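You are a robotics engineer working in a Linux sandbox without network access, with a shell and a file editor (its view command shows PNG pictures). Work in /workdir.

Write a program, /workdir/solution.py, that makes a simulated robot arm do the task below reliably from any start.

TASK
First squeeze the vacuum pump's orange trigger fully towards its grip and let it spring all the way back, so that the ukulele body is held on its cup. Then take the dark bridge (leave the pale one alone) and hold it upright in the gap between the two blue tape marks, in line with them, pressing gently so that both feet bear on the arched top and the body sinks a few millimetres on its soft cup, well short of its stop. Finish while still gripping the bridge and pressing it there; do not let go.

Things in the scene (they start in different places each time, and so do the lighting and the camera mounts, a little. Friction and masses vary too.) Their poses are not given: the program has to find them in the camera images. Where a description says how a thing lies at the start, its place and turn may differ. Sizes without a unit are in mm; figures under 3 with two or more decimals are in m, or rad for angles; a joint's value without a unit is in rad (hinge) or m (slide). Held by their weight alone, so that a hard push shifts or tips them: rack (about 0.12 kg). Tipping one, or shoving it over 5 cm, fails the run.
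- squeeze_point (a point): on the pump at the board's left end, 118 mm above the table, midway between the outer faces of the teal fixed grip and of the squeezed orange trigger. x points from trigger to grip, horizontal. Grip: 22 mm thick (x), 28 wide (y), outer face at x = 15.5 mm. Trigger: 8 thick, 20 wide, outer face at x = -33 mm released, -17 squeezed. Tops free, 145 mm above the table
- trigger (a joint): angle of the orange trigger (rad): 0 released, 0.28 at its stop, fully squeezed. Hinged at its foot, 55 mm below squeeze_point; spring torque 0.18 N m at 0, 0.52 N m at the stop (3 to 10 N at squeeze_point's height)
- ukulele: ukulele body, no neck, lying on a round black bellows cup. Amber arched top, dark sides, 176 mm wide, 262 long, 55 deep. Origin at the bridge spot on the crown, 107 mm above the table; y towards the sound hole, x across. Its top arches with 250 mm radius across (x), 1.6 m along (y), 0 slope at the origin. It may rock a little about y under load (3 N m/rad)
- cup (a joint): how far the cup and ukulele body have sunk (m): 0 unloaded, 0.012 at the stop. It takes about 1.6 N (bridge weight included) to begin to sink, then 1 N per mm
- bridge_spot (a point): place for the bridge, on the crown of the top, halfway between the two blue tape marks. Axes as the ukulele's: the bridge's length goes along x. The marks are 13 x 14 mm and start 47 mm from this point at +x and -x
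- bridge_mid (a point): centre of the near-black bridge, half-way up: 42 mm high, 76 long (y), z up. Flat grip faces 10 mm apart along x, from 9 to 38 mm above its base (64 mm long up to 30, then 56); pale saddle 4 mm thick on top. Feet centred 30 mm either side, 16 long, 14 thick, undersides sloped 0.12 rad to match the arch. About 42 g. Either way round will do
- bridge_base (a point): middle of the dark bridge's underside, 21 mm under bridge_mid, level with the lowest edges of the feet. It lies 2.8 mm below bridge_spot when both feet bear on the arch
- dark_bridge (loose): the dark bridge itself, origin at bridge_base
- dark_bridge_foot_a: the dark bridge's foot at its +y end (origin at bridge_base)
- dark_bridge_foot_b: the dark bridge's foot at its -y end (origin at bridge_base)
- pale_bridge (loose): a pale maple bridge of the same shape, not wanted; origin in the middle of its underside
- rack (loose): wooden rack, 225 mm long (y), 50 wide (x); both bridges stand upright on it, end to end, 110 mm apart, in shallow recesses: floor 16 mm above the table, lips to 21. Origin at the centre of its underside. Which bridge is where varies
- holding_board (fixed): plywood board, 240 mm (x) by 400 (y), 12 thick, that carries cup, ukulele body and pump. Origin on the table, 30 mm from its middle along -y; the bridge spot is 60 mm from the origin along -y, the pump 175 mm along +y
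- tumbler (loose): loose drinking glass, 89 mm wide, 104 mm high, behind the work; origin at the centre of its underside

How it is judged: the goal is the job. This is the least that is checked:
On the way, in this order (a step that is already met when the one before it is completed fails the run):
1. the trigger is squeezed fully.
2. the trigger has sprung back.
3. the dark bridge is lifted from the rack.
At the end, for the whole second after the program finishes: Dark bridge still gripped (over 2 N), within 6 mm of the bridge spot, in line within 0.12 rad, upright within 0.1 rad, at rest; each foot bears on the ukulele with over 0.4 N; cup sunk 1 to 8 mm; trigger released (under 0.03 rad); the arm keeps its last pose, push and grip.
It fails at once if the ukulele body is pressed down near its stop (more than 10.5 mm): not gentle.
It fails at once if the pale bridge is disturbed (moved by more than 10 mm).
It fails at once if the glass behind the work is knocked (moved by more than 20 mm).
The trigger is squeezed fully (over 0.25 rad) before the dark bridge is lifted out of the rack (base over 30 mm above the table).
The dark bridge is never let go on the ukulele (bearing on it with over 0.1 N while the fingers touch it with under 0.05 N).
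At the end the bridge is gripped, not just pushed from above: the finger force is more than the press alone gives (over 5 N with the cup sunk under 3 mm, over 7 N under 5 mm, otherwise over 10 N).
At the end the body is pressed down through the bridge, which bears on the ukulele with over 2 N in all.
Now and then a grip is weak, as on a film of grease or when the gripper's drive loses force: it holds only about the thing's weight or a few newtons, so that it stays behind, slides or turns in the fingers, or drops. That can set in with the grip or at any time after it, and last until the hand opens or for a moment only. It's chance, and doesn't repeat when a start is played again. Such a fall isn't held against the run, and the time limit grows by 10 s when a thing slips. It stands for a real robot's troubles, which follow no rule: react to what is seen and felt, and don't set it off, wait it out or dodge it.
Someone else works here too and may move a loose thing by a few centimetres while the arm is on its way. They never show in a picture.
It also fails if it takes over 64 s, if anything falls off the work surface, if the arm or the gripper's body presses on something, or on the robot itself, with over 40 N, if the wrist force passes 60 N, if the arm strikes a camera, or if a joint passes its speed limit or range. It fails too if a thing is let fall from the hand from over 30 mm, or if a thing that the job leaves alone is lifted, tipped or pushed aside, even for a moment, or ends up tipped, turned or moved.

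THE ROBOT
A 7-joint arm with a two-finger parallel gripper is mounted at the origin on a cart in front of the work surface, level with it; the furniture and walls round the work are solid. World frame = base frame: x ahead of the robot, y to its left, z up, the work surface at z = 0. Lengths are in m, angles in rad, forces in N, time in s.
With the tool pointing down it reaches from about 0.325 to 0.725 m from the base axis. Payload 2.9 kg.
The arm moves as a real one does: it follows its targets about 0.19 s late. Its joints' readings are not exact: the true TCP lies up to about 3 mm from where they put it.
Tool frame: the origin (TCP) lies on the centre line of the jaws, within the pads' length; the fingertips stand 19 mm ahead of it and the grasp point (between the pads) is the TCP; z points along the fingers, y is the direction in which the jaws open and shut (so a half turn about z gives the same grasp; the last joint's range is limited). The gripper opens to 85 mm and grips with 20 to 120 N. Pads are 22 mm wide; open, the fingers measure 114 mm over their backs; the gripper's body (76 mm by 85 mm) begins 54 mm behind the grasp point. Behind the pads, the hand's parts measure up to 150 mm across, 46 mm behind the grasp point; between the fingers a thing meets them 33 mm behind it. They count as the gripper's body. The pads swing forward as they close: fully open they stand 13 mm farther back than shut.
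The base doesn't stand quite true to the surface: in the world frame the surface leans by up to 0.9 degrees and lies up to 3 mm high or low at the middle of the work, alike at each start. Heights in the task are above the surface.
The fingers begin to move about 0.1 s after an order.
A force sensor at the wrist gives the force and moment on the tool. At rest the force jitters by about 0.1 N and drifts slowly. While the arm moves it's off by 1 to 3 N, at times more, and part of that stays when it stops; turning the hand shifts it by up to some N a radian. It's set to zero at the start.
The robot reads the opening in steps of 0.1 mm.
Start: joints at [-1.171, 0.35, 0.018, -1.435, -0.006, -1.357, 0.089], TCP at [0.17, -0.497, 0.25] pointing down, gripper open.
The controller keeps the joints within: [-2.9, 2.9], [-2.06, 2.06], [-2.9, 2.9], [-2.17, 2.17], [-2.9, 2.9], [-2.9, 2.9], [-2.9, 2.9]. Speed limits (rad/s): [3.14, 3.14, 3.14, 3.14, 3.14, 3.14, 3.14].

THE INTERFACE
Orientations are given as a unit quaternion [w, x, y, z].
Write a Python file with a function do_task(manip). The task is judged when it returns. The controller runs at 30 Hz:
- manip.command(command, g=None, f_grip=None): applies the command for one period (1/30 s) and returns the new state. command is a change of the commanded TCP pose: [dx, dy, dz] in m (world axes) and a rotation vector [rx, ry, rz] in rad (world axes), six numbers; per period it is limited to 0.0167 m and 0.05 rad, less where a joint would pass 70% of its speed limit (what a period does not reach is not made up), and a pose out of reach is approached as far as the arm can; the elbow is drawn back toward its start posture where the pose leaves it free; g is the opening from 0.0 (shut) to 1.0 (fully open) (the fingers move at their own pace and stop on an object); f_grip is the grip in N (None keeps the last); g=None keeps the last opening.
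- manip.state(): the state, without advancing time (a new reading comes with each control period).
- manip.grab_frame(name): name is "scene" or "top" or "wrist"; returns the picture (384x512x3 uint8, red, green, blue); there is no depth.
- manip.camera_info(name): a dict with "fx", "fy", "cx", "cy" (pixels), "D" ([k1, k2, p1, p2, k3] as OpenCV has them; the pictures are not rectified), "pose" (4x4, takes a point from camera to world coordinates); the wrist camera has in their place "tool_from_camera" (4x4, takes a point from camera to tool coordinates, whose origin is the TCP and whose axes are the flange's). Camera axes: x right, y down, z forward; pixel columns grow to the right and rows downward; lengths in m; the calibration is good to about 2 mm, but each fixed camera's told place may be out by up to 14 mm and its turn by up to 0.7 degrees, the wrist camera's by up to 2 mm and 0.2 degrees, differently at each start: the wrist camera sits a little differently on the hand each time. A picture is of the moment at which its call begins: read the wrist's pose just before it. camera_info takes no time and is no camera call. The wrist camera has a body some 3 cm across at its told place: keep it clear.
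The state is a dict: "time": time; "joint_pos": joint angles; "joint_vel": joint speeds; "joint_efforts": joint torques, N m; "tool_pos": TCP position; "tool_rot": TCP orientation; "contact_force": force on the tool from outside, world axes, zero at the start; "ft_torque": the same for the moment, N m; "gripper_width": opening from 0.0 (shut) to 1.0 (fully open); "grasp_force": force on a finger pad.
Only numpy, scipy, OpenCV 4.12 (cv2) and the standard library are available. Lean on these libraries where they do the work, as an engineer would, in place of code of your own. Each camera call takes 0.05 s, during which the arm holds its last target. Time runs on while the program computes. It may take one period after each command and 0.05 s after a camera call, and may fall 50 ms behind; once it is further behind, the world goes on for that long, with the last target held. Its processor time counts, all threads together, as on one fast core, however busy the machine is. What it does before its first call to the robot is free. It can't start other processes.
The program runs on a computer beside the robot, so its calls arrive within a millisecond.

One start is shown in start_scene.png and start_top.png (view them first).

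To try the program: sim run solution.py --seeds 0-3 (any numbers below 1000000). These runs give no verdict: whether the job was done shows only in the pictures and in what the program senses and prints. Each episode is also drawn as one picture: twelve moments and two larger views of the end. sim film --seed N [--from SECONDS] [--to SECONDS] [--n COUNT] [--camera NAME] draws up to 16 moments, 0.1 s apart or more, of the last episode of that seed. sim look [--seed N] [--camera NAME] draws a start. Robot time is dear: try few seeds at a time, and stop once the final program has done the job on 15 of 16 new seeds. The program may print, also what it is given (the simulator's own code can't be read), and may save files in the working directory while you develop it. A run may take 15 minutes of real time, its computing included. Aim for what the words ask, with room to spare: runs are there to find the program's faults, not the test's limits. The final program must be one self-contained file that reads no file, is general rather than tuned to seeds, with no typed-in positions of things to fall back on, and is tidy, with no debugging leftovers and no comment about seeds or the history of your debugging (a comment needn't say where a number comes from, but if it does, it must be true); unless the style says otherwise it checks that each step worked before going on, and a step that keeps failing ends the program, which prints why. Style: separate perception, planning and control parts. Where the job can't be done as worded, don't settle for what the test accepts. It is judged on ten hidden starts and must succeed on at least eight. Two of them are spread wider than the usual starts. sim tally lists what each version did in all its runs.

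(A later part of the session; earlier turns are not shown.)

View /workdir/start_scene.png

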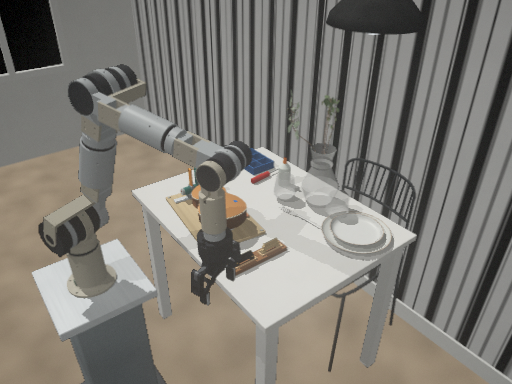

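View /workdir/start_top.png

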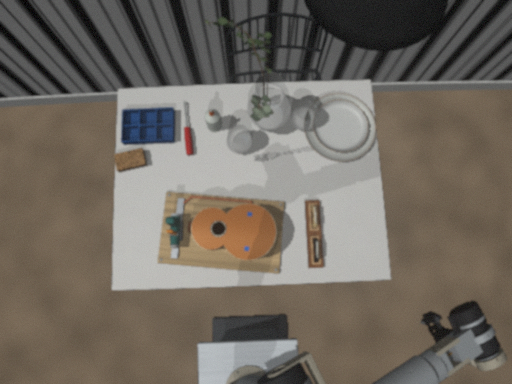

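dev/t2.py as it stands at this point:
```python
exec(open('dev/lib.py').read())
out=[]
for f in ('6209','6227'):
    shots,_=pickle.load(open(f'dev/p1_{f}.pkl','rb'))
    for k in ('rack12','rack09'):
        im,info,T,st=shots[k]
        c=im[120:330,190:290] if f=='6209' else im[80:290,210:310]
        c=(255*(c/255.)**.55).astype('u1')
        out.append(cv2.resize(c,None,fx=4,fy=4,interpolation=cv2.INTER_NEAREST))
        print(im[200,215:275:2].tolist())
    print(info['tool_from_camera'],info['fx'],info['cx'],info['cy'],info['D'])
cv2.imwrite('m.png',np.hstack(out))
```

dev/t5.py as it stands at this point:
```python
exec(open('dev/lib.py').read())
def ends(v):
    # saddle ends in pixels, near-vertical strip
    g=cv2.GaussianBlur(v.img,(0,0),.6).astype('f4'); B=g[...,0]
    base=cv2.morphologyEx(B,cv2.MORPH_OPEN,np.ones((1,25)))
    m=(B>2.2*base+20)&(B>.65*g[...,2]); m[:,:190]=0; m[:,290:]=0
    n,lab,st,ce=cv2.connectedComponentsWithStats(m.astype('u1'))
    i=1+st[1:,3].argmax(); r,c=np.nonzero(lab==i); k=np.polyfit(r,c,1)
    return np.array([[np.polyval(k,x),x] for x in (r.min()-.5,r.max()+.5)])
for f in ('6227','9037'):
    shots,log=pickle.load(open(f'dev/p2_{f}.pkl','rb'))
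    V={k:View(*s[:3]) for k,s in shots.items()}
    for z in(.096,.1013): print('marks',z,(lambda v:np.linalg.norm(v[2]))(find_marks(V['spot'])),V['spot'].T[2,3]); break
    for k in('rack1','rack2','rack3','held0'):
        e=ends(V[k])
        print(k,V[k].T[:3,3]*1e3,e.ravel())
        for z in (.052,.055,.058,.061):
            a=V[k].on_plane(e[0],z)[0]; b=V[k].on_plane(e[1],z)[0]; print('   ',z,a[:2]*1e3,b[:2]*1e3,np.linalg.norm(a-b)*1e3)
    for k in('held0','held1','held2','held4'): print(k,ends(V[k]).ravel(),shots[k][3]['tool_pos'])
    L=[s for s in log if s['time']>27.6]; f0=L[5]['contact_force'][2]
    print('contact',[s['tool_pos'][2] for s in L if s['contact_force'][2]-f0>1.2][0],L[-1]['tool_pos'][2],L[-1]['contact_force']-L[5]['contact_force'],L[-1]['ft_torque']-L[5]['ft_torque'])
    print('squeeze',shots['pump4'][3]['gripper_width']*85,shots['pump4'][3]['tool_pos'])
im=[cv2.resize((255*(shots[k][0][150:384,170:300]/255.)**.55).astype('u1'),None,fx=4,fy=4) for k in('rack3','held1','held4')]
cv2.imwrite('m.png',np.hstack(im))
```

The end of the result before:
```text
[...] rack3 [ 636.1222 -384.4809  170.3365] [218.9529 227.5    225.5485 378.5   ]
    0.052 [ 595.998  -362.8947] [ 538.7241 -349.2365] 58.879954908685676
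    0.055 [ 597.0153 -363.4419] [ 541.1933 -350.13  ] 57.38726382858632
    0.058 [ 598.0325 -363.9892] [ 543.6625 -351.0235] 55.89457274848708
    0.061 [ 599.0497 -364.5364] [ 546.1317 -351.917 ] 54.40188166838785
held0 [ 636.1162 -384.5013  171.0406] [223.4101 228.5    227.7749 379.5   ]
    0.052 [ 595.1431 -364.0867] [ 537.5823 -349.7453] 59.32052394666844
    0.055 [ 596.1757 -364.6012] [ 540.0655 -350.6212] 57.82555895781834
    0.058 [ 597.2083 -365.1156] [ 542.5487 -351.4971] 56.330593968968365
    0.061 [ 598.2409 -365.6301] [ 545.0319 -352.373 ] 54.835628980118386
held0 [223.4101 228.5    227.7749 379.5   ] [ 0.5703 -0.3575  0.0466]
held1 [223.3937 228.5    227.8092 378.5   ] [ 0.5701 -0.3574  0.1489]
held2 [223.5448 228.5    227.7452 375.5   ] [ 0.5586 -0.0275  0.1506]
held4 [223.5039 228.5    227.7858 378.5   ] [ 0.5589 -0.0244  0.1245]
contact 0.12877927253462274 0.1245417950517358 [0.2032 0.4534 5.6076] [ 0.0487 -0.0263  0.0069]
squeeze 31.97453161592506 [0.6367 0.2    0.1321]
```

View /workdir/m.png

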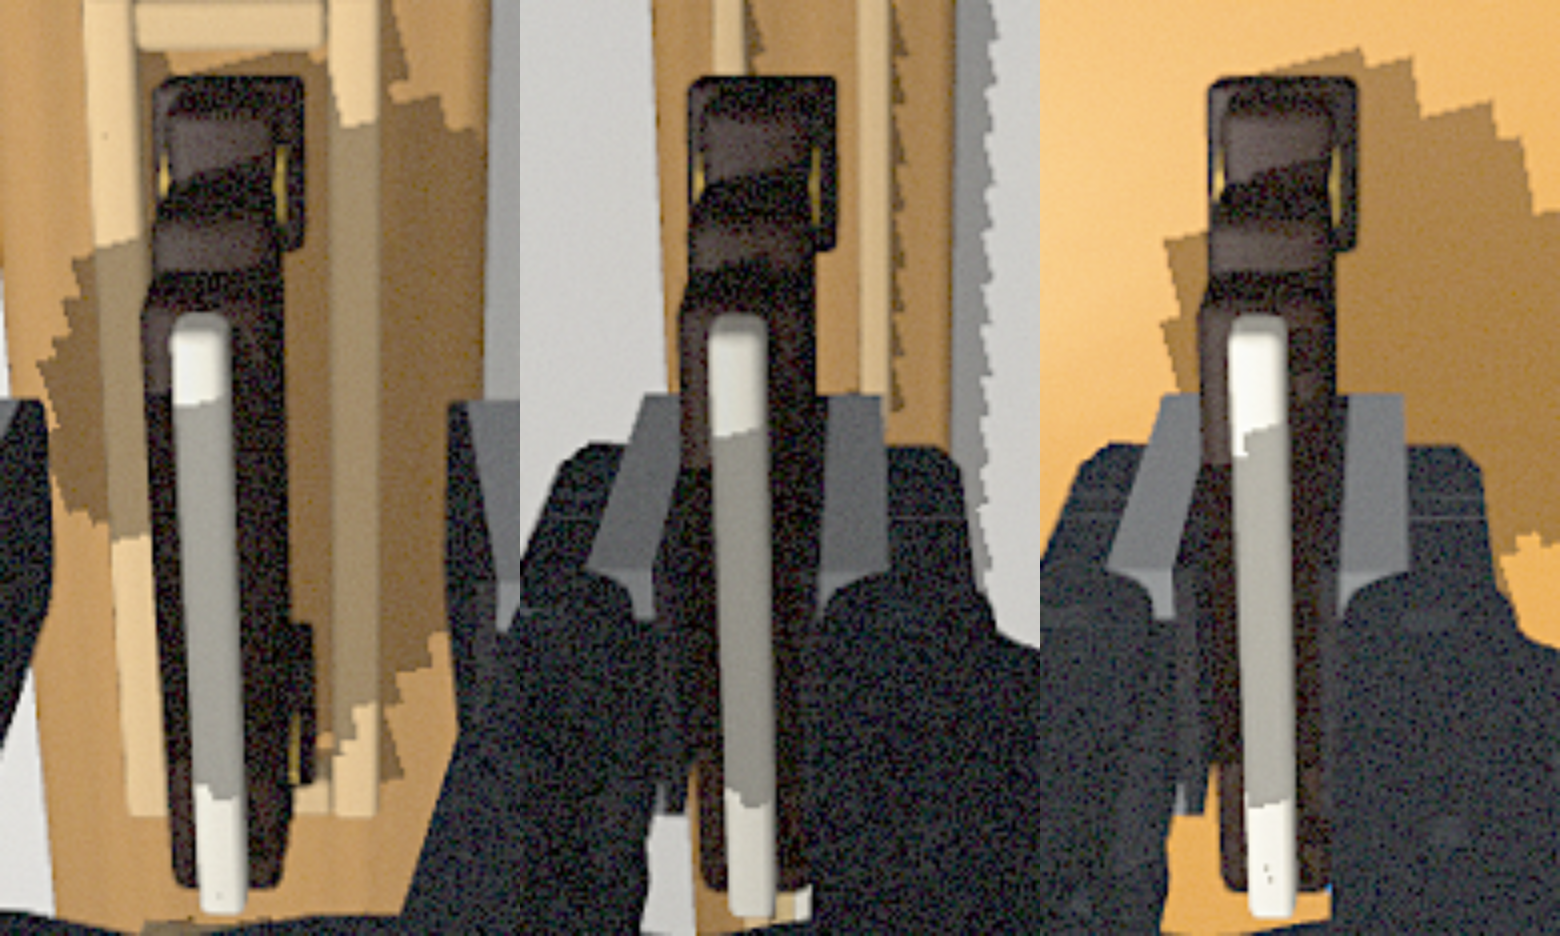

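```bash
cd /workdir; cat > dev/t6.py <<'E'
exec(open('dev/lib.py').read())
def blobs(v):
    g=cv2.GaussianBlur(v.img,(0,0),.7).astype('f4'); w=(g[...,2]-g[...,0])/(g[...,0]+g[...,2]+20)
    n,lab,st,ce=cv2.connectedComponentsWithStats((w<0).astype('u1'))
    return [(ce[i],st[i]) for i in range(1,n) if 150<st[i,4]<2500 and w[lab==i].mean()<-.25]
for f in ('6227','9037'):
    shots,log=pickle.load(open(f'dev/p2_{f}.pkl','rb'))
    V={k:View(*s[:3]) for k,s in shots.items()}
    for k in ('spot','held2','held3','held4'):
        for c,st in blobs(V[k]):
            print(k,st[2:],[ (V[k].on_plane(c,z)[0]*1e3).round(1).tolist() for z in(.092,.096,.1013)], (np.sqrt(st[4])))
    for k in ('held0','held2'):
        v=View(shots[k][0],shots[k][1],shots[k][1]['tool_from_camera']); 
        print([ (v.on_plane([230,169],z)[0]*1e3).round(1) for z in (.02,.025,.031)],[ (v.on_plane([225,228],z)[0]*1e3).round(1) for z in (-.011,-.007,-.003)],[ (v.on_plane([225,378],z)[0]*1e3).round(1) for z in (-.015,-.011,-.007)])
E
python3 dev/t6.py
```

```text
spot [ 26  24 624] [[597.6, -29.4, 92.0], [597.4, -29.3, 96.0], [597.2, -29.2, 101.3]] 24.979991993593593
spot [ 24  19 422] [[491.3, -60.2, 92.0], [493.0, -59.6, 96.0], [495.2, -58.8, 101.3]] 20.54263858417414
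held2 [  34   32 1006] [[596.3, -28.5, 92.0], [596.7, -28.7, 96.0], [597.3, -29.0, 101.3]] 31.71750305430741
held3 [  35   33 1130] [[596.2, -28.7, 92.0], [596.6, -28.8, 96.0], [597.2, -29.0, 101.3]] 33.61547262794322
held4 [  37   36 1313] [[596.8, -28.8, 92.0], [597.3, -28.9, 96.0], [597.9, -29.0, 101.3]] 36.235341863986875
[array([39.5,  1.2, 20. ]), array([38.5,  0.8, 25. ]), array([37.2,  0.4, 31. ])] [array([ 28. ,   1.3, -11. ]), array([26.5,  1. , -7. ]), array([25. ,  0.7, -3. ])] [array([-24.5,   0.3, -15. ]), array([-28. ,  -0.1, -11. ]), array([-31.4,  -0.5,  -7. ])]
[array([39.5,  1.2, 20. ]), array([38.5,  0.8, 25. ]), array([37.2,  0.4, 31. ])] [array([ 28. ,   1.3, -11. ]), array([26.5,  1. , -7. ]), array([25. ,  0.7, -3. ])] [array([-24.5,   0.3, -15. ]), array([-28. ,  -0.1, -11. ]), array([-31.4,  -0.5,  -7. ])]
spot [ 26  25 636] [[610.1, -36.4, 92.0], [610.3, -36.5, 96.0], [610.5, -36.7, 101.3]] 25.219040425836983
spot [ 23  17 387] [[502.5, -11.0, 92.0], [504.5, -11.5, 96.0], [507.2, -12.3, 101.3]] 19.672315572906
held2 [  32   32 1003] [[609.7, -35.3, 92.0], [610.0, -35.7, 96.0], [610.4, -36.3, 101.3]] 31.670175244226233
held3 [  34   34 1126] [[609.6, -35.3, 92.0], [609.9, -35.7, 96.0], [610.4, -36.1, 101.3]] 33.555923471125034
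held4 [  37   35 1294] [[610.1, -35.5, 92.0], [610.5, -35.9, 96.0], [611.0, -36.4, 101.3]] 35.9722114972099
[array([39.5,  1.2, 20. ]), array([38.5,  0.8, 25. ]), array([37.2,  0.4, 31. ])] [array([ 28. ,   1.3, -11. ]), array([26.5,  1. , -7. ]), array([25. ,  0.7, -3. ])] [array([-24.5,   0.3, -15. ]), array([-28. ,  -0.1, -11. ]), array([-31.4,  -0.5,  -7. ])]
[array([39.5,  1.2, 20. ]), array([38.5,  0.8, 25. ]), array([37.2,  0.4, 31. ])] [array([ 28. ,   1.3, -11. ]), array([26.5,  1. , -7. ]), array([25. ,  0.7, -3. ])] [array([-24.5,   0.3, -15. ]), array([-28. ,  -0.1, -11. ]), array([-31.4,  -0.5,  -7. ])]
```

```bash
cd /workdir; cat > solution.py <<'E'
"""Pump the vacuum cup, then press the dark bridge on the ukulele between the marks."""
import itertools
from dataclasses import dataclass

import cv2
import numpy as np
from scipy.spatial.transform import Rotation as Rot

cv2.setNumThreads(1)

DT = 1 / 30
UP = np.array([0.0, 0.0, 1.0])

# Hand
MAX_OPENING = 0.085
TIP_AHEAD = 0.019

# Work
CROWN_Z = 0.107
MARK_Z = 0.101
MARK_SPACING = 0.107
SEATED_BASE_Z = CROWN_Z - 0.0028
PUMP_FROM_SPOT = 0.235
PUMP_TOP_Z = 0.145
GRIP_CENTRE_X = 0.0045
SQUEEZED_CENTRE_X = -0.00075
SQUEEZED_WIDTH = 0.0325
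RELEASED_SPACING = 0.0335
RACK_SIZE = (0.225, 0.050)
RACK_FLOOR_Z = 0.016
RACK_SLOT = 0.055
BRIDGE_HEIGHT = 0.042
BRIDGE_THICKNESS = 0.010
SADDLE_LENGTH = 0.053
CUP_PRELOAD = 1.6
CUP_STIFFNESS = 1000.0


class Failure(Exception):
    """The job cannot go on."""


class Setback(Exception):
    """A step did not work but may be tried again."""


def heading(yaw):
    return np.array([np.cos(yaw), np.sin(yaw), 0.0])


def at_height(point, z):
    return np.array([point[0], point[1], z])


def line_angle(yaw, near=0.0):
    """The direction of a line, of its two, that is closest to `near`."""
    return near + (yaw - near + np.pi / 2) % np.pi - np.pi / 2


@dataclass
class Place:
    """A point with a horizontal direction."""
    point: np.ndarray
    yaw: float

    def world(self, x=0.0, y=0.0, z=None):
        p = self.point + x * heading(self.yaw) + y * heading(self.yaw + np.pi / 2)
        return p if z is None else at_height(p, z)

    def local(self, points):
        axes = np.array([heading(self.yaw), heading(self.yaw + np.pi / 2)])
        return (points - self.point) @ axes.T


# --------------------------------------------------------------------------
# Perception
# --------------------------------------------------------------------------

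class View:
    """An RGB picture with its camera's model and pose."""

    def __init__(self, image, info, pose):
        self.image = image
        self.pose = np.array(pose, float)
        self.K = np.array([[info["fx"], 0, info["cx"]], [0, info["fy"], info["cy"]], [0, 0, 1.0]])
        self.D = np.array(info["D"], float)

    def smooth(self, sigma=0.7):
        return cv2.GaussianBlur(self.image.astype(np.float32), (0, 0), sigma)

    def project(self, points):
        cam = (np.asarray(points, float) - self.pose[:3, 3]) @ self.pose[:3, :3]
        n = cam[..., :2] / cam[..., 2:]
        r2 = np.minimum((n ** 2).sum(-1, keepdims=True), 1.5)
        k1, k2, _, _, k3 = self.D
        return n * (1 + r2 * (k1 + r2 * (k2 + r2 * k3))) * np.diag(self.K)[:2] + self.K[:2, 2]

    def on_plane(self, pixels, z):
        pixels = np.asarray(pixels, float).reshape(-1, 1, 2)
        n = cv2.undistortPoints(pixels, self.K, self.D).reshape(-1, 2)
        rays = np.c_[n, np.ones(len(n))] @ self.pose[:3, :3].T
        return self.pose[:3, 3] + rays * ((z - self.pose[2, 3]) / rays[:, 2:])

    def sample(self, points, image=None):
        px = self.project(points).astype(np.float32)
        return cv2.remap(self.smooth() if image is None else image, px[..., 0], px[..., 1], cv2.INTER_LINEAR)


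def grid(place, xs, ys, z):
    """Level grid of points: rows run along the place's x, columns along its y."""
    return (at_height(place.point, z) + np.multiply.outer(xs, heading(place.yaw))[:, None]
            + np.multiply.outer(ys, heading(place.yaw + np.pi / 2))[None])


def warmth(image):
    """Red against blue, little affected by shade: wood is positive, tape negative."""
    return (image[..., 0] - image[..., 2]) / (image[..., 0] + image[..., 2] + 20)


def jaw_offset(tool_view):
    """Sideways error of the wrist camera's told place, from the open pads' inner faces."""
    value = tool_view.smooth(0.8).max(-1)
    ys = np.arange(0.034, 0.051, 0.0001)
    faces = []
    for side in (-1, 1):
        points = [[[x, side * y, x + 0.013] for y in ys] for x in (-0.007, -0.008, -0.009, -0.010)]
        profile = np.log(tool_view.sample(points, value).mean(0) + 10)
        faces.append(ys[3 + np.argmax(profile[:-6] - profile[6:])])
    offset = (faces[1] - faces[0]) / 2
    return offset if abs(sum(faces) - MAX_OPENING) < 0.003 and abs(offset) < 0.003 else 0.0


def find_spot(view):
    """Bridge spot from the two blue marks, with y towards the sound hole."""
    image = view.smooth()
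    warm = warmth(image)
    count, labels, stats, centres = cv2.connectedComponentsWithStats((warm < 0.08).astype(np.uint8))
    marks = []
    for i in range(1, count):
        if not 4 <= stats[i, cv2.CC_STAT_AREA] <= 2500:
            continue
        blob = (labels == i).astype(np.uint8)
        ring = cv2.dilate(blob, np.ones((9, 9))) > cv2.dilate(blob, np.ones((5, 5)))
        if warm[blob > 0].min() < -0.08 and np.percentile(warm[ring], 15) > 0.2:
            marks.append(view.on_plane(centres[i], MARK_Z)[0])
    pairs = [(abs(np.linalg.norm(a - b) - MARK_SPACING), a, b) for a, b in itertools.combinations(marks, 2)]
    error, a, b = min(pairs, key=lambda pair: pair[0], default=(np.inf, None, None))
    if error > 0.008:
        raise Setback("the two blue marks are not seen")
    spot = Place(at_height((a + b) / 2, CROWN_Z), np.arctan2(*(b - a)[1::-1]))
    along = np.arange(0.06, 0.11, 0.005)
    ahead, behind = (warmth(view.sample(grid(spot, np.zeros(1), s * along, CROWN_Z), image)) for s in (1, -1))
    spot.yaw = line_angle(spot.yaw)
    return spot


def find_rack(view):
    """The rack as a wooden rectangle of the known size, with x along its length."""
    contours, _ = cv2.findContours((warmth(view.smooth()) > 0.14).astype(np.uint8),
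                                   cv2.RETR_LIST, cv2.CHAIN_APPROX_NONE)
    found = []
    for contour in contours:
        if len(contour) < 50:
            continue
        outline = view.on_plane(contour[:, 0], RACK_FLOOR_Z)[:, :2].astype(np.float32)
        centre, (a, b), angle = cv2.minAreaRect(outline)
        if a < b:
            a, b, angle = b, a, angle + 90
        error = abs(a - RACK_SIZE[0]) + 2 * abs(b - RACK_SIZE[1])
        found.append((error, Place(np.array([*centre, 0.0]), line_angle(np.radians(angle)))))
    error, rack = min(found, key=lambda item: item[0], default=(np.inf, None))
    if error > 0.05:
        raise Setback("the rack is not seen")
    return rack


def dark_slot(view, rack):
    """Rough place of the bridge in the darker of the rack's two recesses."""
    slots = [Place(rack.world(x=x, z=RACK_FLOOR_Z), rack.yaw) for x in (-RACK_SLOT, RACK_SLOT)]
    xs, ys = np.linspace(-0.03, 0.03, 13), np.linspace(-0.006, 0.006, 5)
    return min(slots, key=lambda s: view.sample(grid(s, xs, ys, RACK_FLOOR_Z + 0.02))[..., 0].mean())


def find_pump(view, spot):
    """Squeeze point from the tops of grip and trigger, and the distance between these."""
    hue, saturation, value = cv2.split(cv2.cvtColor(view.smooth(1.0).astype(np.uint8), cv2.COLOR_RGB2HSV))
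    rail = Place(spot.world(y=PUMP_FROM_SPOT), spot.yaw)

    def top_centre(mask, half_width, near_x, reach):
        mask = cv2.morphologyEx(mask.astype(np.uint8), cv2.MORPH_OPEN, np.ones((3, 3)))
        count, labels = cv2.connectedComponents(mask)
        best = np.empty((0, 2))
        for i in range(1, count):
            xy = rail.local(view.on_plane(np.argwhere(labels == i)[:, ::-1], PUMP_TOP_Z - 0.002))
            if xy[:, 1].min() < -0.035:
                continue
            xy = xy[(xy[:, 1] < min(xy[:, 1].min() + 1.5 * half_width, 0.015)) & (abs(xy[:, 0] - near_x) < reach)]
            best = max(best, xy, key=len)
        if len(best) < 60:
            raise Setback("the pump's grip and trigger are not seen")
        return rail.world(np.percentile(best[:, 0], [3, 97]).mean(), np.percentile(best[:, 1], 1) + half_width)

    grip = top_centre((hue > 70) & (hue < 100) & (saturation > 90) & (value > 18), 0.014, 0.0, 0.12)
    trigger = top_centre((hue > 8) & (hue < 26) & (saturation > 215) & (value > 55), 0.010,
                         rail.local(grip)[0] - RELEASED_SPACING, 0.025)
    yaw = np.arctan2(*(grip - trigger)[1::-1])
    return Place(grip - GRIP_CENTRE_X * heading(yaw), yaw), np.linalg.norm(grip - trigger)


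def saddle_mask(patch, span):
    """Pale grey ridges, running down the patch, with something much darker on both sides."""
    blue = patch[..., 2]
    flanks = cv2.morphologyEx(blue, cv2.MORPH_OPEN, np.ones((1, span)))
    return ((blue > 2.2 * flanks + 15) & (blue > 0.65 * patch[..., 0])).astype(np.uint8)


def find_standing_bridge(view, guess):
    """Base of the upright dark bridge near `guess`, from its saddle."""
    step = 0.0004
    points = grid(guess, np.arange(-0.09, 0.09, step), np.arange(-0.07, 0.07, step),
                  guess.point[2] + BRIDGE_HEIGHT - 0.002)
    count, labels, stats, _ = cv2.connectedComponentsWithStats(saddle_mask(view.sample(points), 23))
    found = []
    for i in np.flatnonzero(stats[1:, cv2.CC_STAT_AREA] > 600) + 1:
        strip = points[labels == i]
        axis = np.linalg.svd(strip - strip.mean(0), full_matrices=False)[2][0]
        place = Place(at_height(strip.mean(0), guess.point[2]), line_angle(np.arctan2(axis[1], axis[0]), guess.yaw))
        length, width = np.ptp(place.local(strip), axis=0)
        if width < 0.009:
            found.append((abs(length - SADDLE_LENGTH), place))
    error, bridge = min(found, key=lambda item: item[0], default=(np.inf, None))
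    if error > 0.007:
        raise Setback("the dark bridge is not seen standing")
    return bridge


def seat_in_hand(tool_view):
    """Where the held bridge's front foot and saddle tip show along the hand; None if unseen."""
    step = 0.0002
    xs = np.arange(0.06, -0.02, -step)
    hand = Place(np.zeros(3), 0.0)
    ridge = saddle_mask(tool_view.sample(grid(hand, xs, np.arange(-0.008, 0.008, step), -0.005)), 41)
    count, _, stats, _ = cv2.connectedComponentsWithStats(ridge)
    if count < 2 or stats[1:, cv2.CC_STAT_HEIGHT].max() * step < 0.02:
        return None
    tip = xs[stats[1 + stats[1:, cv2.CC_STAT_HEIGHT].argmax(), cv2.CC_STAT_TOP]]
    red = np.log(tool_view.sample(grid(hand, xs, np.arange(-0.004, 0.004, step), 0.028))[..., 0].mean(1) + 10)
    edge = red[:-8] - red[8:]
    dark_after = np.convolve(red, np.ones(30) / 30, "valid")[4:]
    edge = edge[:len(dark_after)]
    candidates = np.flatnonzero((edge > 0.45) & (dark_after < np.log(60)))
    if not len(candidates):
        return None
    foot = xs[4 + candidates[0] + np.argmax(edge[candidates[0]:candidates[0] + 10])]
    return np.array([foot, tip])


# --------------------------------------------------------------------------
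# Control
# --------------------------------------------------------------------------

def hand_down(yaw):
    return Rot.from_euler("z", yaw) * Rot.from_euler("x", np.pi)


class Arm:
    """Smooth, guarded Cartesian motion, the gripper and the cameras."""

    FORCE_LIMIT = 25.0
    LAG = 0.3

    def __init__(self, manip):
        self.manip = manip
        self.state = manip.state()
        self.goal, self.goal_rot = self.position, self.rotation
        self.held_width = None
        self.camera_shift = 0.0

    @property
    def position(self):
        return np.array(self.state["tool_pos"])

    @property
    def rotation(self):
        return Rot.from_quat(self.state["tool_rot"], scalar_first=True)

    @property
    def force(self):
        return np.array(self.state["contact_force"])

    @property
    def width(self):
        return self.state["gripper_width"] * MAX_OPENING

    @property
    def grip_force(self):
        return self.state["grasp_force"]

    def _send(self, shift=(0, 0, 0), turn=(0, 0, 0), opening=None, grip=None):
        g = None if opening is None else opening / MAX_OPENING
        self.state = self.manip.command(np.r_[shift, turn], g, grip)
        if self.held_width is not None and self.width < self.held_width - 0.004:
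            self.held_width = None
            raise Setback("the bridge has left the fingers")

    def step(self, point, rot=None):
        rot = self.goal_rot if rot is None else rot
        shift, turn = point - self.goal, (rot * self.goal_rot.inv()).as_rotvec()
        self.goal, self.goal_rot = np.array(point), rot
        self._send(shift, turn)

    def wait(self, seconds):
        for _ in range(round(seconds / DT)):
            self._send()

    def mean_wrench(self, seconds=0.25):
        readings = []
        for _ in range(round(seconds / DT)):
            self._send()
            readings.append(np.r_[self.force, self.state["ft_torque"]])
        return np.mean(readings, axis=0)

    def move(self, points, rot=None, speed=0.4, overlap=0.0, force_limit=FORCE_LIMIT):
        """Go through the points, rounding the corners; the turn is made on the longest leg."""
        start, start_rot = self.goal, self.goal_rot
        legs = np.diff(np.vstack([start, points]), axis=0)
        turn = np.zeros(3) if rot is None else (rot * start_rot.inv()).as_rotvec()
        lengths = np.linalg.norm(legs, axis=1)
        times = np.maximum(np.pi / 2 * lengths / speed, np.sqrt(4 * lengths)) + DT
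        main = lengths.argmax()
        times[main] = max(times[main], np.pi / 2 * np.linalg.norm(turn) / 1.4)
        begins = np.r_[0, np.cumsum(times[:-1] - overlap * np.minimum(times[:-1], times[1:]))]
        before = self.force
        for t in np.arange(DT, (begins + times).max() + DT, DT):
            done = (1 - np.cos(np.pi * np.clip((t - begins) / times, 0, 1))) / 2
            self.step(start + done @ legs, Rot.from_rotvec(done[main] * turn) * start_rot)
            if np.linalg.norm(self.force - before) > force_limit and np.linalg.norm(self.force) > force_limit:
                self.step(self.goal + np.clip(self.position - self.goal, -0.009, 0.009))
                raise Setback("the hand met something")

    def settle(self, tolerance=0.001, timeout=1.2):
        """Let the arm catch up, then trim the command until the readings agree with the goal."""
        self.wait(self.LAG)
        good = 0
        for _ in range(round(timeout / DT)):
            error = self.goal - self.position
            good = good + 1 if np.linalg.norm(error) < tolerance else 0
            if good >= 3:
                break
            self._send(0.07 * error, 0.07 * (self.goal_rot * self.rotation.inv()).as_rotvec())

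    def set_jaws(self, opening):
        self.held_width = None
        self._send(opening=opening)

    def open(self, opening):
        self.set_jaws(opening)
        for _ in range(round(1.2 / DT)):
            if abs(self.width - opening) < 0.002:
                return
            self._send()

    def close(self, grip):
        """Shut the jaws and wait until they have stopped."""
        self._send(opening=0.0, grip=grip)
        widths = []
        while len(widths) < 45 and (len(widths) < 9 or np.ptp(widths[-4:]) > 0.00025):
            self._send()
            widths.append(self.width)

    def touch_down(self, lowest, speed=0.012, threshold=1.0):
        """Creep down to contact; returns the wrench before contact."""
        zero = self.mean_wrench()
        hits = 0
        while hits < 2:
            if self.goal[2] < lowest:
                raise Setback("no contact where it was expected")
            self.step(self.goal - speed * DT * UP)
            hits = hits + 1 if self.force[2] - zero[2] > threshold else 0
        return zero

    def look_top(self):
        info = self.manip.camera_info("top")
        return View(self.manip.grab_frame("top"), info, info["pose"])

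    def look(self, in_tool_frame=False):
        info = self.manip.camera_info("wrist")
        pose = np.array(info["tool_from_camera"], float)
        pose[1, 3] -= self.camera_shift
        if not in_tool_frame:
            self.state = self.manip.state()
            tool = np.eye(4)
            tool[:3, :3], tool[:3, 3] = self.rotation.as_matrix(), self.position
            pose = tool @ pose
        return View(self.manip.grab_frame("wrist"), info, pose)


# --------------------------------------------------------------------------
# Planning
# --------------------------------------------------------------------------

class Job:
    """The steps of the job, each checked, and what to do when one goes wrong."""

    TRAVEL_Z = 0.20
    SQUEEZE_Z = 0.132
    GRASP_ABOVE_BASE = 0.033
    PRESS_FORCE = CUP_PRELOAD + 0.004 * CUP_STIFFNESS

    def __init__(self, manip):
        self.arm = Arm(manip)

    def run(self):
        self.attempt(self.survey)
        self.attempt(self.locate_spot)
        self.attempt(self.pump)
        self.attempt(self.fit_bridge, tries=4)
        print("Done: the dark bridge is held pressed on the ukulele.")

    def attempt(self, step, tries=3):
        for _ in range(tries):
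            try:
                return step()
            except Setback as setback:
                reason = setback
                print(f"{self.arm.state['time']:.1f} s, {step.__name__}: {reason}")
        raise Failure(f"{step.__name__} failed {tries} times; last of all, {reason}")

    def travel(self, point, yaw, clearance=TRAVEL_Z):
        """Up, across and down."""
        z = max(clearance, point[2])
        self.arm.move([at_height(self.arm.goal, max(z, self.arm.goal[2])), at_height(point, z), point],
                      hand_down(yaw), overlap=0.4)

    def survey(self):
        self.overview = self.arm.look_top()
        self.spot = find_spot(self.overview)
        self.rack = find_rack(self.overview)
        self.bridge = dark_slot(self.overview, self.rack)

    def locate_spot(self):
        arm = self.arm
        self.travel(self.spot.world(x=-0.02, z=self.TRAVEL_Z), self.spot.yaw)
        arm.settle(0.002)
        arm.camera_shift += jaw_offset(arm.look(in_tool_frame=True))
        self.spot = find_spot(arm.look())

    def pump(self):
        arm = self.arm
        arm.open(MAX_OPENING)
        self.travel(self.spot.world(y=PUMP_FROM_SPOT, z=self.TRAVEL_Z), self.spot.yaw + np.pi / 2)
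        arm.wait(arm.LAG)
        pump, _ = find_pump(arm.look(), self.spot)
        above = pump.world(x=-0.009, z=PUMP_TOP_Z + 0.04)
        arm.move([above], hand_down(pump.yaw + np.pi / 2))
        arm.settle(0.002)
        pump, released = find_pump(arm.look(), self.spot)
        arm.move([pump.world(x=-0.006, z=PUMP_TOP_Z + 0.02), pump.world(x=SQUEEZED_CENTRE_X, z=self.SQUEEZE_Z)],
                 hand_down(pump.yaw + np.pi / 2), overlap=0.6, force_limit=10)
        arm.settle(0.0008)
        arm.close(30)
        arm.wait(0.2)
        width, force = arm.width, arm.grip_force
        arm.open(MAX_OPENING)
        arm.move([above])
        arm.wait(0.15)
        _, spacing = find_pump(arm.look(), self.spot)
        print('pump', pump.yaw - self.spot.yaw, released, spacing, width, force)
        if force < 18 or abs(width - SQUEEZED_WIDTH) > 0.004:
            raise Setback(f"the trigger was not fully squeezed ({width * 1000:.1f} mm, {force:.0f} N)")
        if spacing < released - 0.002:
            raise Setback("the trigger has not sprung back")

    def fit_bridge(self):
        self.pick_bridge()
        self.carry_bridge()
        self.press_bridge()

    def pick_bridge(self):
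        arm, bridge = self.arm, self.bridge
        base = bridge.point[2]
        arm.set_jaws(0.05)
        self.travel(bridge.world(x=-0.03, z=base + 0.11), bridge.yaw)
        arm.wait(arm.LAG)
        bridge = find_standing_bridge(arm.look(), bridge)
        for _ in range(3):
            arm.move([bridge.world(z=base + 0.075)], hand_down(bridge.yaw))
            arm.settle(0.002)
            bridge = find_standing_bridge(arm.look(), bridge)
            if np.linalg.norm((bridge.point - arm.goal)[:2]) < 0.006:
                break
        self.bridge = bridge
        arm.move([bridge.world(z=base + self.GRASP_ABOVE_BASE)], hand_down(bridge.yaw), force_limit=8)
        arm.settle(0.0008)
        arm.close(40)
        if abs(arm.width - BRIDGE_THICKNESS) > 0.003:
            raise Setback("the jaws did not close on the bridge's faces")
        arm.held_width = arm.width
        self.seat = seat_in_hand(arm.look(in_tool_frame=True))
        print('seat', self.seat, arm.grip_force)

    def check_seat(self):
        seat = seat_in_hand(self.arm.look(in_tool_frame=True))
        print('seat', self.arm.state['time'], seat, self.arm.grip_force)
        if seat is None or np.abs(seat - self.seat).max() > 0.0012 or self.arm.grip_force < 15:
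            print('SLIP')
            self.arm.wait(1)
            self.arm.look_top()
            self.arm.look()
            raise Failure('slip')

    def carry_bridge(self):
        arm = self.arm
        arm.move([arm.goal + 0.015 * UP])
        arm.wait(0.2)
        self.check_seat()
        seated = SEATED_BASE_Z + self.GRASP_ABOVE_BASE
        self.travel(self.spot.world(z=seated + 0.009), self.spot.yaw, clearance=seated + 0.02)
        arm.settle()
        self.check_seat()

    def press_bridge(self):
        arm = self.arm
        zero = arm.touch_down(arm.goal[2] - 0.022)
        contact = arm.position[2]
        steady = 0
        for _ in range(round(4 / DT)):
            error = self.PRESS_FORCE - (arm.force[2] - zero[2])
            steady = steady + 1 if abs(error) < 0.5 else 0
            if steady >= 8:
                break
            if contact - arm.position[2] > 0.0065:
                self.check_seat()
                raise Failure("the bridge gives way")
            arm.step(arm.goal - np.clip(0.0018 * error, -0.006, 0.006) * DT * UP)
        w = arm.mean_wrench(0.4) - zero
        print('press', contact, contact - arm.position[2], w, self.spot.local(arm.position),
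              (w[3:] + np.cross(0.185 * UP, w[:3])) @ heading(self.spot.yaw + np.pi / 2))
        self.check_seat()


def do_task(manip):
    try:
        Job(manip).run()
    except Failure as failure:
        print(f"Stopped: {failure}.")
E
cat > dev/rec.py <<'E'

# ---- development recorder
import pickle as _pk, time as _tm
np.set_printoptions(precision=4, suppress=True, linewidth=160)
class _Rec:
    def __init__(s, m): s.m=m; s.log=[]; s.frames=[]; s.hook=None
    def state(s): return s.m.state()
    def camera_info(s,n): return s.m.camera_info(n)
    def command(s,c,g=None,f=None):
        if s.hook: c,g,f=s.hook(s,c,g,f)
        st=s.m.command(c,g,f); s.log.append(st); return st
    def grab_frame(s,n):
        st=s.m.state(); im=s.m.grab_frame(n); s.frames.append((n,im,s.m.camera_info(n),st)); return im
_do=do_task
def do_task(m):
    r=_Rec(m); r.hook=globals().get('HOOK')
    try: _do(r)
    finally:
        k=int(abs(m.camera_info('top')['pose'][0][3])*1e7)%100000
        _pk.dump((r.frames,r.log),open(f'/workdir/dev/rec/{TAG}_{k}.pkl','wb')); print('rec',f'{TAG}_{k}')
E
mkdir -p dev/rec; cat > dev/go.sh <<'E'
#!/bin/bash
# go.sh tag seeds [hookfile]
cd /workdir; (cat solution.py; echo "TAG='$1'"; cat dev/rec.py $3) > dev/run.py; sim run dev/run.py --seeds $2 | grep -v 'drawn, picture' | sed 's/(forces smoothed.*limit)//'
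E
chmod +x dev/go.sh
cat > dev/t7.py <<'E'
import pickle,sys; sys.path.insert(0,'.')
from solution import *
np.set_printoptions(precision=4,suppress=True)
for f in ('p1_6209','p1_6227','p2_6227','p2_9037'):
    shots,_=pickle.load(open(f'dev/{f}.pkl','rb'))
    V={k:View(s[0][...,::-1].copy(),s[1],s[2]) for k,s in shots.items()}
    sp=find_spot(V['top']); r=find_rack(V['top']); b=dark_slot(V['top'],r); print(f,sp,b)
    sp=find_spot(V.get('spot') or V['spot19'])
    for k in V:
        if k in('pump24','pump19','pump1','pump2','pump5'): p,s=find_pump(V[k],sp); print(k,sp.local(p.point),round(p.yaw-sp.yaw,3),round(s,4))
        if k[:4]=='rack':
            try: print(k,find_standing_bridge(V[k],b))
            except Setback as e: print(k,e)
        if k[:4]=='held': print(k,seat_in_hand(View(V[k].image,shots[k][1],shots[k][1]['tool_from_camera'])))
E
python3 dev/t7.py
```

```text
p1_6209 Place(point=array([0.5435, 0.035 , 0.107 ]), yaw=np.float64(-0.29567129260912317)) Place(point=array([ 0.5787, -0.2765,  0.016 ]), yaw=np.float64(-0.3791377327958223))
rack20 Place(point=array([ 0.5708, -0.2751,  0.016 ]), yaw=np.float64(-0.37096025748712247))
rack12 Place(point=array([ 0.5718, -0.2751,  0.016 ]), yaw=np.float64(-0.36701326204277485))
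rack09 Place(point=array([ 0.5715, -0.2749,  0.016 ]), yaw=np.float64(-0.367847948043289))
pump24 [0.0338 0.2392] 0.089 0.0282
pump19 [0.0362 0.2398] 0.104 0.0307
p1_6227 Place(point=array([ 0.5377, -0.0286,  0.107 ]), yaw=np.float64(0.2634760017061777)) Place(point=array([ 0.4398, -0.3435,  0.016 ]), yaw=np.float64(-0.3092515921021812))
rack20 Place(point=array([ 0.4481, -0.3619,  0.016 ]), yaw=np.float64(-0.29694336855846193))
rack12 Place(point=array([ 0.449 , -0.3617,  0.016 ]), yaw=np.float64(-0.29780814436333136))
rack09 Place(point=array([ 0.4494, -0.3617,  0.016 ]), yaw=np.float64(-0.2952331325559143))
pump24 [0.0056 0.2364] 0.024 0.0311
pump19 [0.0056 0.2366] 0.009 0.0306
p2_6227 Place(point=array([ 0.5377, -0.0286,  0.107 ]), yaw=np.float64(0.2634760017061777)) Place(point=array([ 0.4398, -0.3435,  0.016 ]), yaw=np.float64(-0.3092515921021812))
pump1 [0.0057 0.2366] 0.005 0.0305
pump2 [0.0056 0.2368] 0.012 0.0308
pump5 [0.0054 0.2368] 0.005 0.0309
rack1 Place(point=array([ 0.4488, -0.3613,  0.016 ]), yaw=np.float64(-0.3013132996342185))
rack2 Place(point=array([ 0.4494, -0.3618,  0.016 ]), yaw=np.float64(-0.30013767972010896))
rack3 Place(point=array([ 0.4509, -0.3621,  0.016 ]), yaw=np.float64(-0.2975361099262699))
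held0 [0.0382 0.0258]
held1 [0.0382 0.06  ]
held2 None
held3 None
held4 None
p2_9037 Place(point=array([ 0.5737, -0.0205,  0.107 ]), yaw=np.float64(-0.2548896593359302)) Place(point=array([ 0.5836, -0.3574,  0.016 ]), yaw=np.float64(-0.25324438227143276))
pump1 [0.0248 0.2374] -0.067 0.0316
pump2 [0.0254 0.2375] -0.058 0.0316
pump5 [0.0254 0.2373] -0.065 0.0316
rack1 Place(point=array([ 0.5702, -0.3576,  0.016 ]), yaw=np.float64(-0.23572313323668204))
rack2 Place(point=array([ 0.5697, -0.3574,  0.016 ]), yaw=np.float64(-0.23612098356098143))
rack3 Place(point=array([ 0.5699, -0.3571,  0.016 ]), yaw=np.float64(-0.23411152900472865))
held0 [0.0382 0.0254]
held1 [0.0382 0.06  ]
held2 [0.0592 0.0254]
held3 [0.0382 0.0256]
held4 [0.0592 0.0256]
```

```bash
cd /workdir; cat > dev/t8.py <<'E'
import pickle,sys; sys.path.insert(0,'.')
from solution import *
np.set_printoptions(precision=2,suppress=True,linewidth=200)
out=[]
for f in ('p2_6227','p2_9037'):
    shots,_=pickle.load(open(f'dev/{f}.pkl','rb'))
    for k in ('held0','held1','held2','held4'):
        v=View(shots[k][0][...,::-1].copy(),shots[k][1],shots[k][1]['tool_from_camera'])
        xs=np.arange(.06,-.02,-.0002); hand=Place(np.zeros(3),0.)
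        p=v.sample(grid(hand,xs,np.arange(-.008,.008,.0002),-.005))
        out+=[p[...,::-1].astype('u1'),cv2.cvtColor(saddle_mask(p,41)*255,8)]
        print(v.sample(grid(hand,xs[::5],np.arange(-.004,.004,.0002),.028)).max(-1).mean(1)[10:45].round())
cv2.imwrite('m.png',np.hstack(out))
# rack width versus assumed height
for f,ks in (('p1_6209',('rack20','rack12','rack09')),('p1_6227',('rack20','rack12','rack09')),('p2_9037',('rack1','rack2','rack3','held1'))):
    shots,_=pickle.load(open(f'dev/{f}.pkl','rb'))
    V={k:View(s[0][...,::-1].copy(),s[1],s[2]) for k,s in shots.items()}
    r=find_rack(V['top']); b=dark_slot(V['top'],r); b=find_standing_bridge(V[ks[1]],b)
    for k in ks:
        ys=np.arange(-.04,.04,.0001)
        p=V[k].sample(grid(b,np.arange(.02,.04,.0005),ys,.016)); w=warmth(p).mean(0)
        th=(w[:60].mean()+w[170:200].mean())/2; i=np.flatnonzero(w>th)
        print(f,k,V[k].pose[2,3],(ys[i[-1]]-ys[i[0]])*1e3)
E
python3 dev/t8.py
```

View /workdir/m.png

```text
[131. 131. 131. 132. 118. 166. 193. 191. 189. 167. 110. 132.  69.  41.  39.  38.  41.  41.  40.  40.  41.  42.  43.  41.  36.  34.  33.  31.  32.  31.  31.  32.  27.  24.  23.]
[140. 140. 140. 141. 141. 141. 141. 141. 141. 141. 135. 115.  61.  42.  40.  38.  41.  41.  41.  41.  41.  41.  42.  41.  35.  34.  32.  31.  30.  30.  30.  30.  24.  21.  20.]
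[227. 228. 228. 228. 228. 228. 228. 228. 228. 222. 177. 141.  82.  60.  58.  55.  58.  58.  58.  56.  57.  56.  57.  55.  49.  47.  46.  43.  43.  44.  43.  44.  38.  33.  33.]
[227. 227. 228. 216. 231. 231. 231. 231. 231. 231. 231. 232. 114.  59.  58.  57.  59.  60.  60.  59.  59.  58.  58.  58.  53.  50.  48.  47.  46.  46.  46.  47.  39.  36.  35.]
[152. 153. 152. 142.  85. 170. 192. 190. 190. 153. 130.  94.  36.  12.   9.   9.  18.  32.  34.  33.  33.  26.  18.   9.   8.   8.   8.  15.  23.  29.  29.  29.  15.   9.   7.]
[135. 132. 129. 127. 131. 133. 132. 130. 127. 126. 132. 136.  51.   8.   8.   8.  15.  27.  29.  27.  28.  25.  15.   6.   8.   8.   6.  13.  19.  24.  22.  14.   7.   7.   6.]
[229. 207. 233. 229. 229. 229. 229. 230. 230. 230. 230. 234.  93.  17.  13.  13.  26.  40.  43.  43.  42.  43.  37.  12.  10.  11.  11.  21.  30.  36.  37.  32.  17.  11.  10.]
[237. 237. 237. 240. 196. 236. 235. 235. 235. 235. 234. 197.  70.  15.  14.  14.  26.  42.  44.  45.  43.  35.  24.  13.  12.  11.  12.  22.  30.  38.  38.  38.  20.  10.  11.]
p1_6209 rack20 0.3248365315281286 48.700000000001396
p1_6209 rack12 0.24462387324988866 49.20000000000141
p1_6209 rack09 0.2144207593513128 49.20000000000141
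p1_6227 rack20 0.324837104814654 48.600000000001394
p1_6227 rack12 0.2446232449032405 48.700000000001396
p1_6227 rack09 0.2143657369616842 48.8000000000014
p2_9037 rack1 0.24321742161451365 48.9000000000014
p2_9037 rack2 0.21370308135641208 49.10000000000141
p2_9037 rack3 0.17033651790450216 49.20000000000141
p2_9037 held1 0.27326145033203536 49.00000000000141
```

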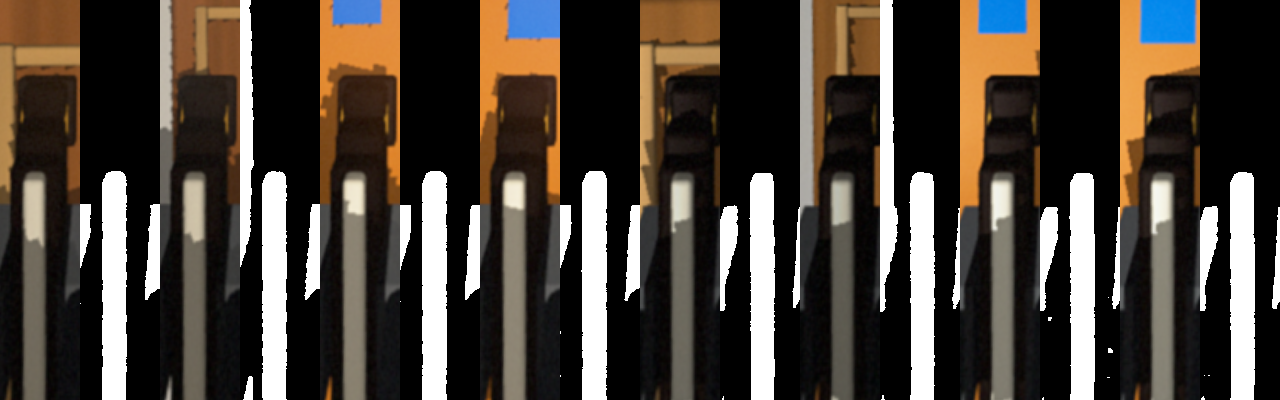

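```bash
cd /workdir; python3 - <<'E'
s=open('solution.py').read()
a=s.index("    spot = Place(at_height((a + b) / 2, CROWN_Z)"); b=s.index("def find_rack")
s=s[:a]+"    return Place(at_height((a + b) / 2, CROWN_Z), line_angle(np.arctan2(*(b - a)[1::-1])))\n\n\n"+s[b:]
s=s.replace("with y towards the sound hole.","with y towards the board's left end.")
a=s.index("    ridge = saddle_mask(tool_view"); b=s.index("# ------",a)
s=s[:a]+'''    ys = np.arange(-0.008, 0.008, step)
    _, _, stats, centres = cv2.connectedComponentsWithStats(
        saddle_mask(tool_view.sample(grid(hand, xs, ys, -0.005)), 41))
    ridges = [s for s, c in zip(stats[1:], centres[1:])
              if abs(ys[int(c[0])]) < 0.003 and s[cv2.CC_STAT_HEIGHT] * step > 0.02]
    if not ridges:
        return None
    tip = xs[max(ridges, key=lambda s: s[cv2.CC_STAT_AREA])[cv2.CC_STAT_TOP]]
    xs = np.arange(0.045, 0.031, -step)
    value = tool_view.sample(grid(hand, xs, np.arange(-0.004, 0.004, step), 0.028)).max(-1).mean(1)
    value = np.log(np.minimum(value, 150) + 25)
    return np.array([xs[3 + np.argmax(value[:-6] - value[6:])], tip])


'''+s[b:]
s=s.replace("RELEASED_SPACING = 0.0335","RELEASED_SPACING = 0.0335").replace("SQUEEZE_Z = 0.132","SQUEEZE_Z = 0.129").replace("abs(width - SQUEEZED_WIDTH) > 0.004","abs(width - SQUEEZED_WIDTH) > 0.005")
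s=s.replace("        self.pick_bridge()\n        self.carry_bridge()\n        self.press_bridge()\n","""        try:
            self.pick_bridge()
            self.carry_bridge()
            self.press_bridge()
        except Setback as e:
            self.arm.wait(1);self.arm.look();self.arm.look_top()
            raise Failure(str(e))
""")
open('solution.py','w').write(s)
E
python3 dev/t7.py | grep held; dev/go.sh a 3-14
```

```text
held0 [0.038  0.0258]
held1 [0.038  0.0258]
held2 [0.038  0.0258]
held3 [0.038  0.0258]
held4 [0.038  0.0258]
held0 [0.038  0.0254]
held1 [0.038  0.0256]
held2 [0.038  0.0254]
held3 [0.038  0.0256]
held4 [0.038  0.0256]
seed 3: ran (24.33 s)
  peaks : {'wrist_N': 9.62, 'joint_speed': 0.31}
  printed:
    pump -0.058670247028684126 0.030570527461773925 0.030527555953231606 0.03048155737704918 30.8112839050591
    seat [0.0384 0.0266] 44.71119328401983
    seat 16.8833 [0.0384 0.0266] 44.36873076483607
    seat 20.1667 [0.0384 0.0266] 44.23845344223082
    press 0.1316430696544929 0.003920950549941127 [ 0.4311  0.3557  5.8755  0.0342 -0.0078 -0.0004] [0.0004 0.0009] 0.07385255214022628
    seat 22.9833 [0.038  0.0266] 44.948566113598645
    Done: the dark bridge is held pressed on the ukulele.
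    rec a_34411
seed 4: ran (22.83 s, 0.1 s of it while the program computed)
  peaks : {'wrist_N': 8.43, 'joint_speed': 0.41}
  printed:
    pump -0.02306603668644458 0.03065495919696785 0.030372442988068758 0.03135245901639344 29.63451965712011
    seat [0.0376 0.0262] 44.60300432285294
    seat 16.45 [0.0376 0.0262] 44.329155357554555
    seat 18.7667 [0.0376 0.0262] 44.297312535345554
    press 0.13279146030332578 0.0038706384488757517 [-0.2445 -0.0192  5.7439 -0.0654  0.0023  0.0025] [-0.0011  0.0015] -0.05613944303528858
    seat 21.4833 [0.0372 0.0262] 45.11551479343325
    Done: the dark bridge is held pressed on the ukulele.
    rec a_1442
seed 5: ran (18.6 s)
  peaks : {'wrist_N': 8.48, 'joint_speed': 0.32}
  printed:
    pump -0.08073228266239413 0.030524691918390048 0.030758848029748345 0.031228044496487122 30.608197432011366
    seat [0.0386 0.0268] 45.32459282898344
    seat 16.15 [0.0386 0.0268] 14.035482902254444
    SLIP
    Stopped: slip.
    rec a_66722
seed 6: ran (24.57 s)
  peaks : {'wrist_N': 9.46, 'joint_speed': 0.4}
  printed:
    pump 0.022968424237883298 0.03120264879993916 0.031632104255118476 0.031228044496487122 30.15977645292878
    seat [0.0396 0.0278] 45.31892362050712
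    seat 17.2833 [0.04   0.0278] 45.06473950110376
    seat 20.2 [0.0396 0.0278] 44.93171827867627
    press 0.13004175061365347 0.004024437104785311 [-0.1612  0.3956  5.6252  0.042   0.0036 -0.0095] [-0.0009  0.002 ] -0.028035999932203102
    seat 23.2167 [0.0396 0.028 ] 45.643144715577364
    Done: the dark bridge is held pressed on the ukulele.
    rec a_8305
seed 7: ran (23.53 s)
  peaks : {'wrist_N': 11.03, 'joint_speed': 0.32}
  printed:
    pump 0.09737816328169832 0.03100511086306539 0.03092496944300105 0.030979215456674473 30.272389752790332
    seat [0.0388 0.027 ] 45.36830737197306
    seat 16.6167 [0.0388 0.027 ] 45.38237671076786
    seat 19.4 [0.0388 0.027 ] 45.45460600988008
    press 0.13115904187393684 0.0036816699095225114 [ 0.0319  0.1918  5.7113  0.0357  0.0154 -0.0051] [-0.0011  0.002 ] 0.02106613228402168
    seat 22.1833 [0.0388 0.027 ] 46.24442575033754
    Done: the dark bridge is held pressed on the ukulele.
    rec a_55516
seed 8: ran (23.77 s)
  peaks : {'wrist_N': 12.12, 'joint_speed': 0.3}
  printed:
    pump 0.026011099821975053 0.031395537251785816 0.031181682979631645 0.031103629976580796 32.76833748444915
    seat [0.0388 0.0272] 45.258259086403996
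    seat 16.5167 [0.0388 0.0274] 44.91443766900602
    seat 19.7333 [0.0388 0.0274] 44.7866767924279
    press 0.13303832577983893 0.003768565893118192 [-0.2222 -0.4331  5.6622 -0.045   0.0362  0.0019] [-0.0004 -0.0008] -0.011290034069373787
    seat 22.4167 [0.0388 0.0274] 45.56314828868467
    Done: the dark bridge is held pressed on the ukulele.
    rec a_53709
seed 9: ran (25.33 s)
  peaks : {'wrist_N': 12.59, 'joint_speed': 0.37}
  printed:
    pump 0.14410332609580778 0.03245710778531007 0.03245765051935639 0.03135245901639344 32.50158313661814
    seat [0.0392 0.027 ] 44.3713198727346
    seat 18.0833 [0.0392 0.0268] 44.28631110931747
    seat 21.4 [0.0388 0.0274] 44.280875367403496
    press 0.13530259331188427 0.004030686689882185 [ 0.4868  0.1855  5.7573  0.0278 -0.0748 -0.0033] [0.0011 0.0007] 0.016166508894160714
    seat 23.9833 [0.0388 0.0274] 45.099094124743715
    Done: the dark bridge is held pressed on the ukulele.
    rec a_93087
seed 10: ran (23.27 s, 0.06 s of it while the program computed)
  peaks : {'wrist_N': 10.32, 'joint_speed': 0.36}
  printed:
    pump 0.11226619321631671 0.031121027845079988 0.031002358201425197 0.03147687353629977 30.653666658326983
    seat [0.038  0.0272] 44.66822823509574
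    seat 17.2417 [0.038  0.0272] 44.58677044662181
    seat 20.825 [0.038  0.0272] 8.644799171729574
    SLIP
    Stopped: slip.
    rec a_98070
seed 11: ran (25.52 s, 0.12 s of it while the program computed)
  peaks : {'wrist_N': 9.99, 'joint_speed': 0.4}
  printed:
    pump -0.05084927295620262 0.030587618705472632 0.030544018113501162 0.031103629976580796 29.61090261116624
    seat [0.0384 0.0276] 44.60064513492398
    seat 18.5083 [0.0384 0.0276] 44.570689207466785
    seat 21.4917 [0.0384 0.0276] 44.59356395644136
    press 0.13430954228902697 0.004053704821488646 [ 0.0769  0.2252  5.649  -0.0036 -0.0203  0.0015] [-0.0007  0.0018] -0.017785290978690926
    seat 24.175 [0.038  0.0276] 45.354187114862725
    Done: the dark bridge is held pressed on the ukulele.
    rec a_35321
seed 12: ran (23.47 s)
  peaks : {'wrist_N': 9.8, 'joint_speed': 0.34}
  printed:
    pump -0.05691612824546255 0.030975680914571205 0.030960789926206475 0.031103629976580796 30.53533410653472
    seat [0.0388 0.027 ] 45.03347135265358
    seat 16.05 [0.0388 0.027 ] 44.680400082143024
    seat 19.1333 [0.0388 0.027 ] 44.64031471638009
    press 0.13104381401848555 0.003952049455226425 [-0.3161  0.0401  5.5901  0.0599  0.0554 -0.0031] [ 0.0004 -0.0007] 0.006414552112562284
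    seat 22.1167 [0.0388 0.027 ] 45.419293907471
    Done: the dark bridge is held pressed on the ukulele.
    rec a_69869
seed 13: ran (23.27 s)
  peaks : {'wrist_N': 7.87, 'joint_speed': 0.35}
  printed:
    pump -0.0650168358822483 0.031084545445453523 0.030997062818777572 0.03135245901639344 29.520373768173158
    seat [0.0388 0.027 ] 45.411534905433655
    seat 16.3167 [0.0388 0.0268] 45.094962468137965
    seat 19.1667 [0.0392 0.0278] 46.521381768834544
    press 0.1319457367523619 0.0037391521684321805 [-0.2346  0.162   5.7381  0.0095  0.0419  0.0024] [-0.0007  0.0023] -0.004126442974893499
    seat 21.9167 [0.039  0.0278] 47.41645147616509
    Done: the dark bridge is held pressed on the ukulele.
    rec a_4667
seed 14: ran (19.97 s)
  peaks : {'wrist_N': 9.93, 'joint_speed': 0.31}
  printed:
    pump 0.10813396086547056 0.029413926076424266 0.0296229648574263 0.031228044496487122 32.31258857063949
    seat [0.0408 0.0274] 44.38277673732955
    seat 17.5167 [0.0388 0.0274] 44.330703986634035
    SLIP
    Stopped: slip.
    rec a_55374
12 run
```

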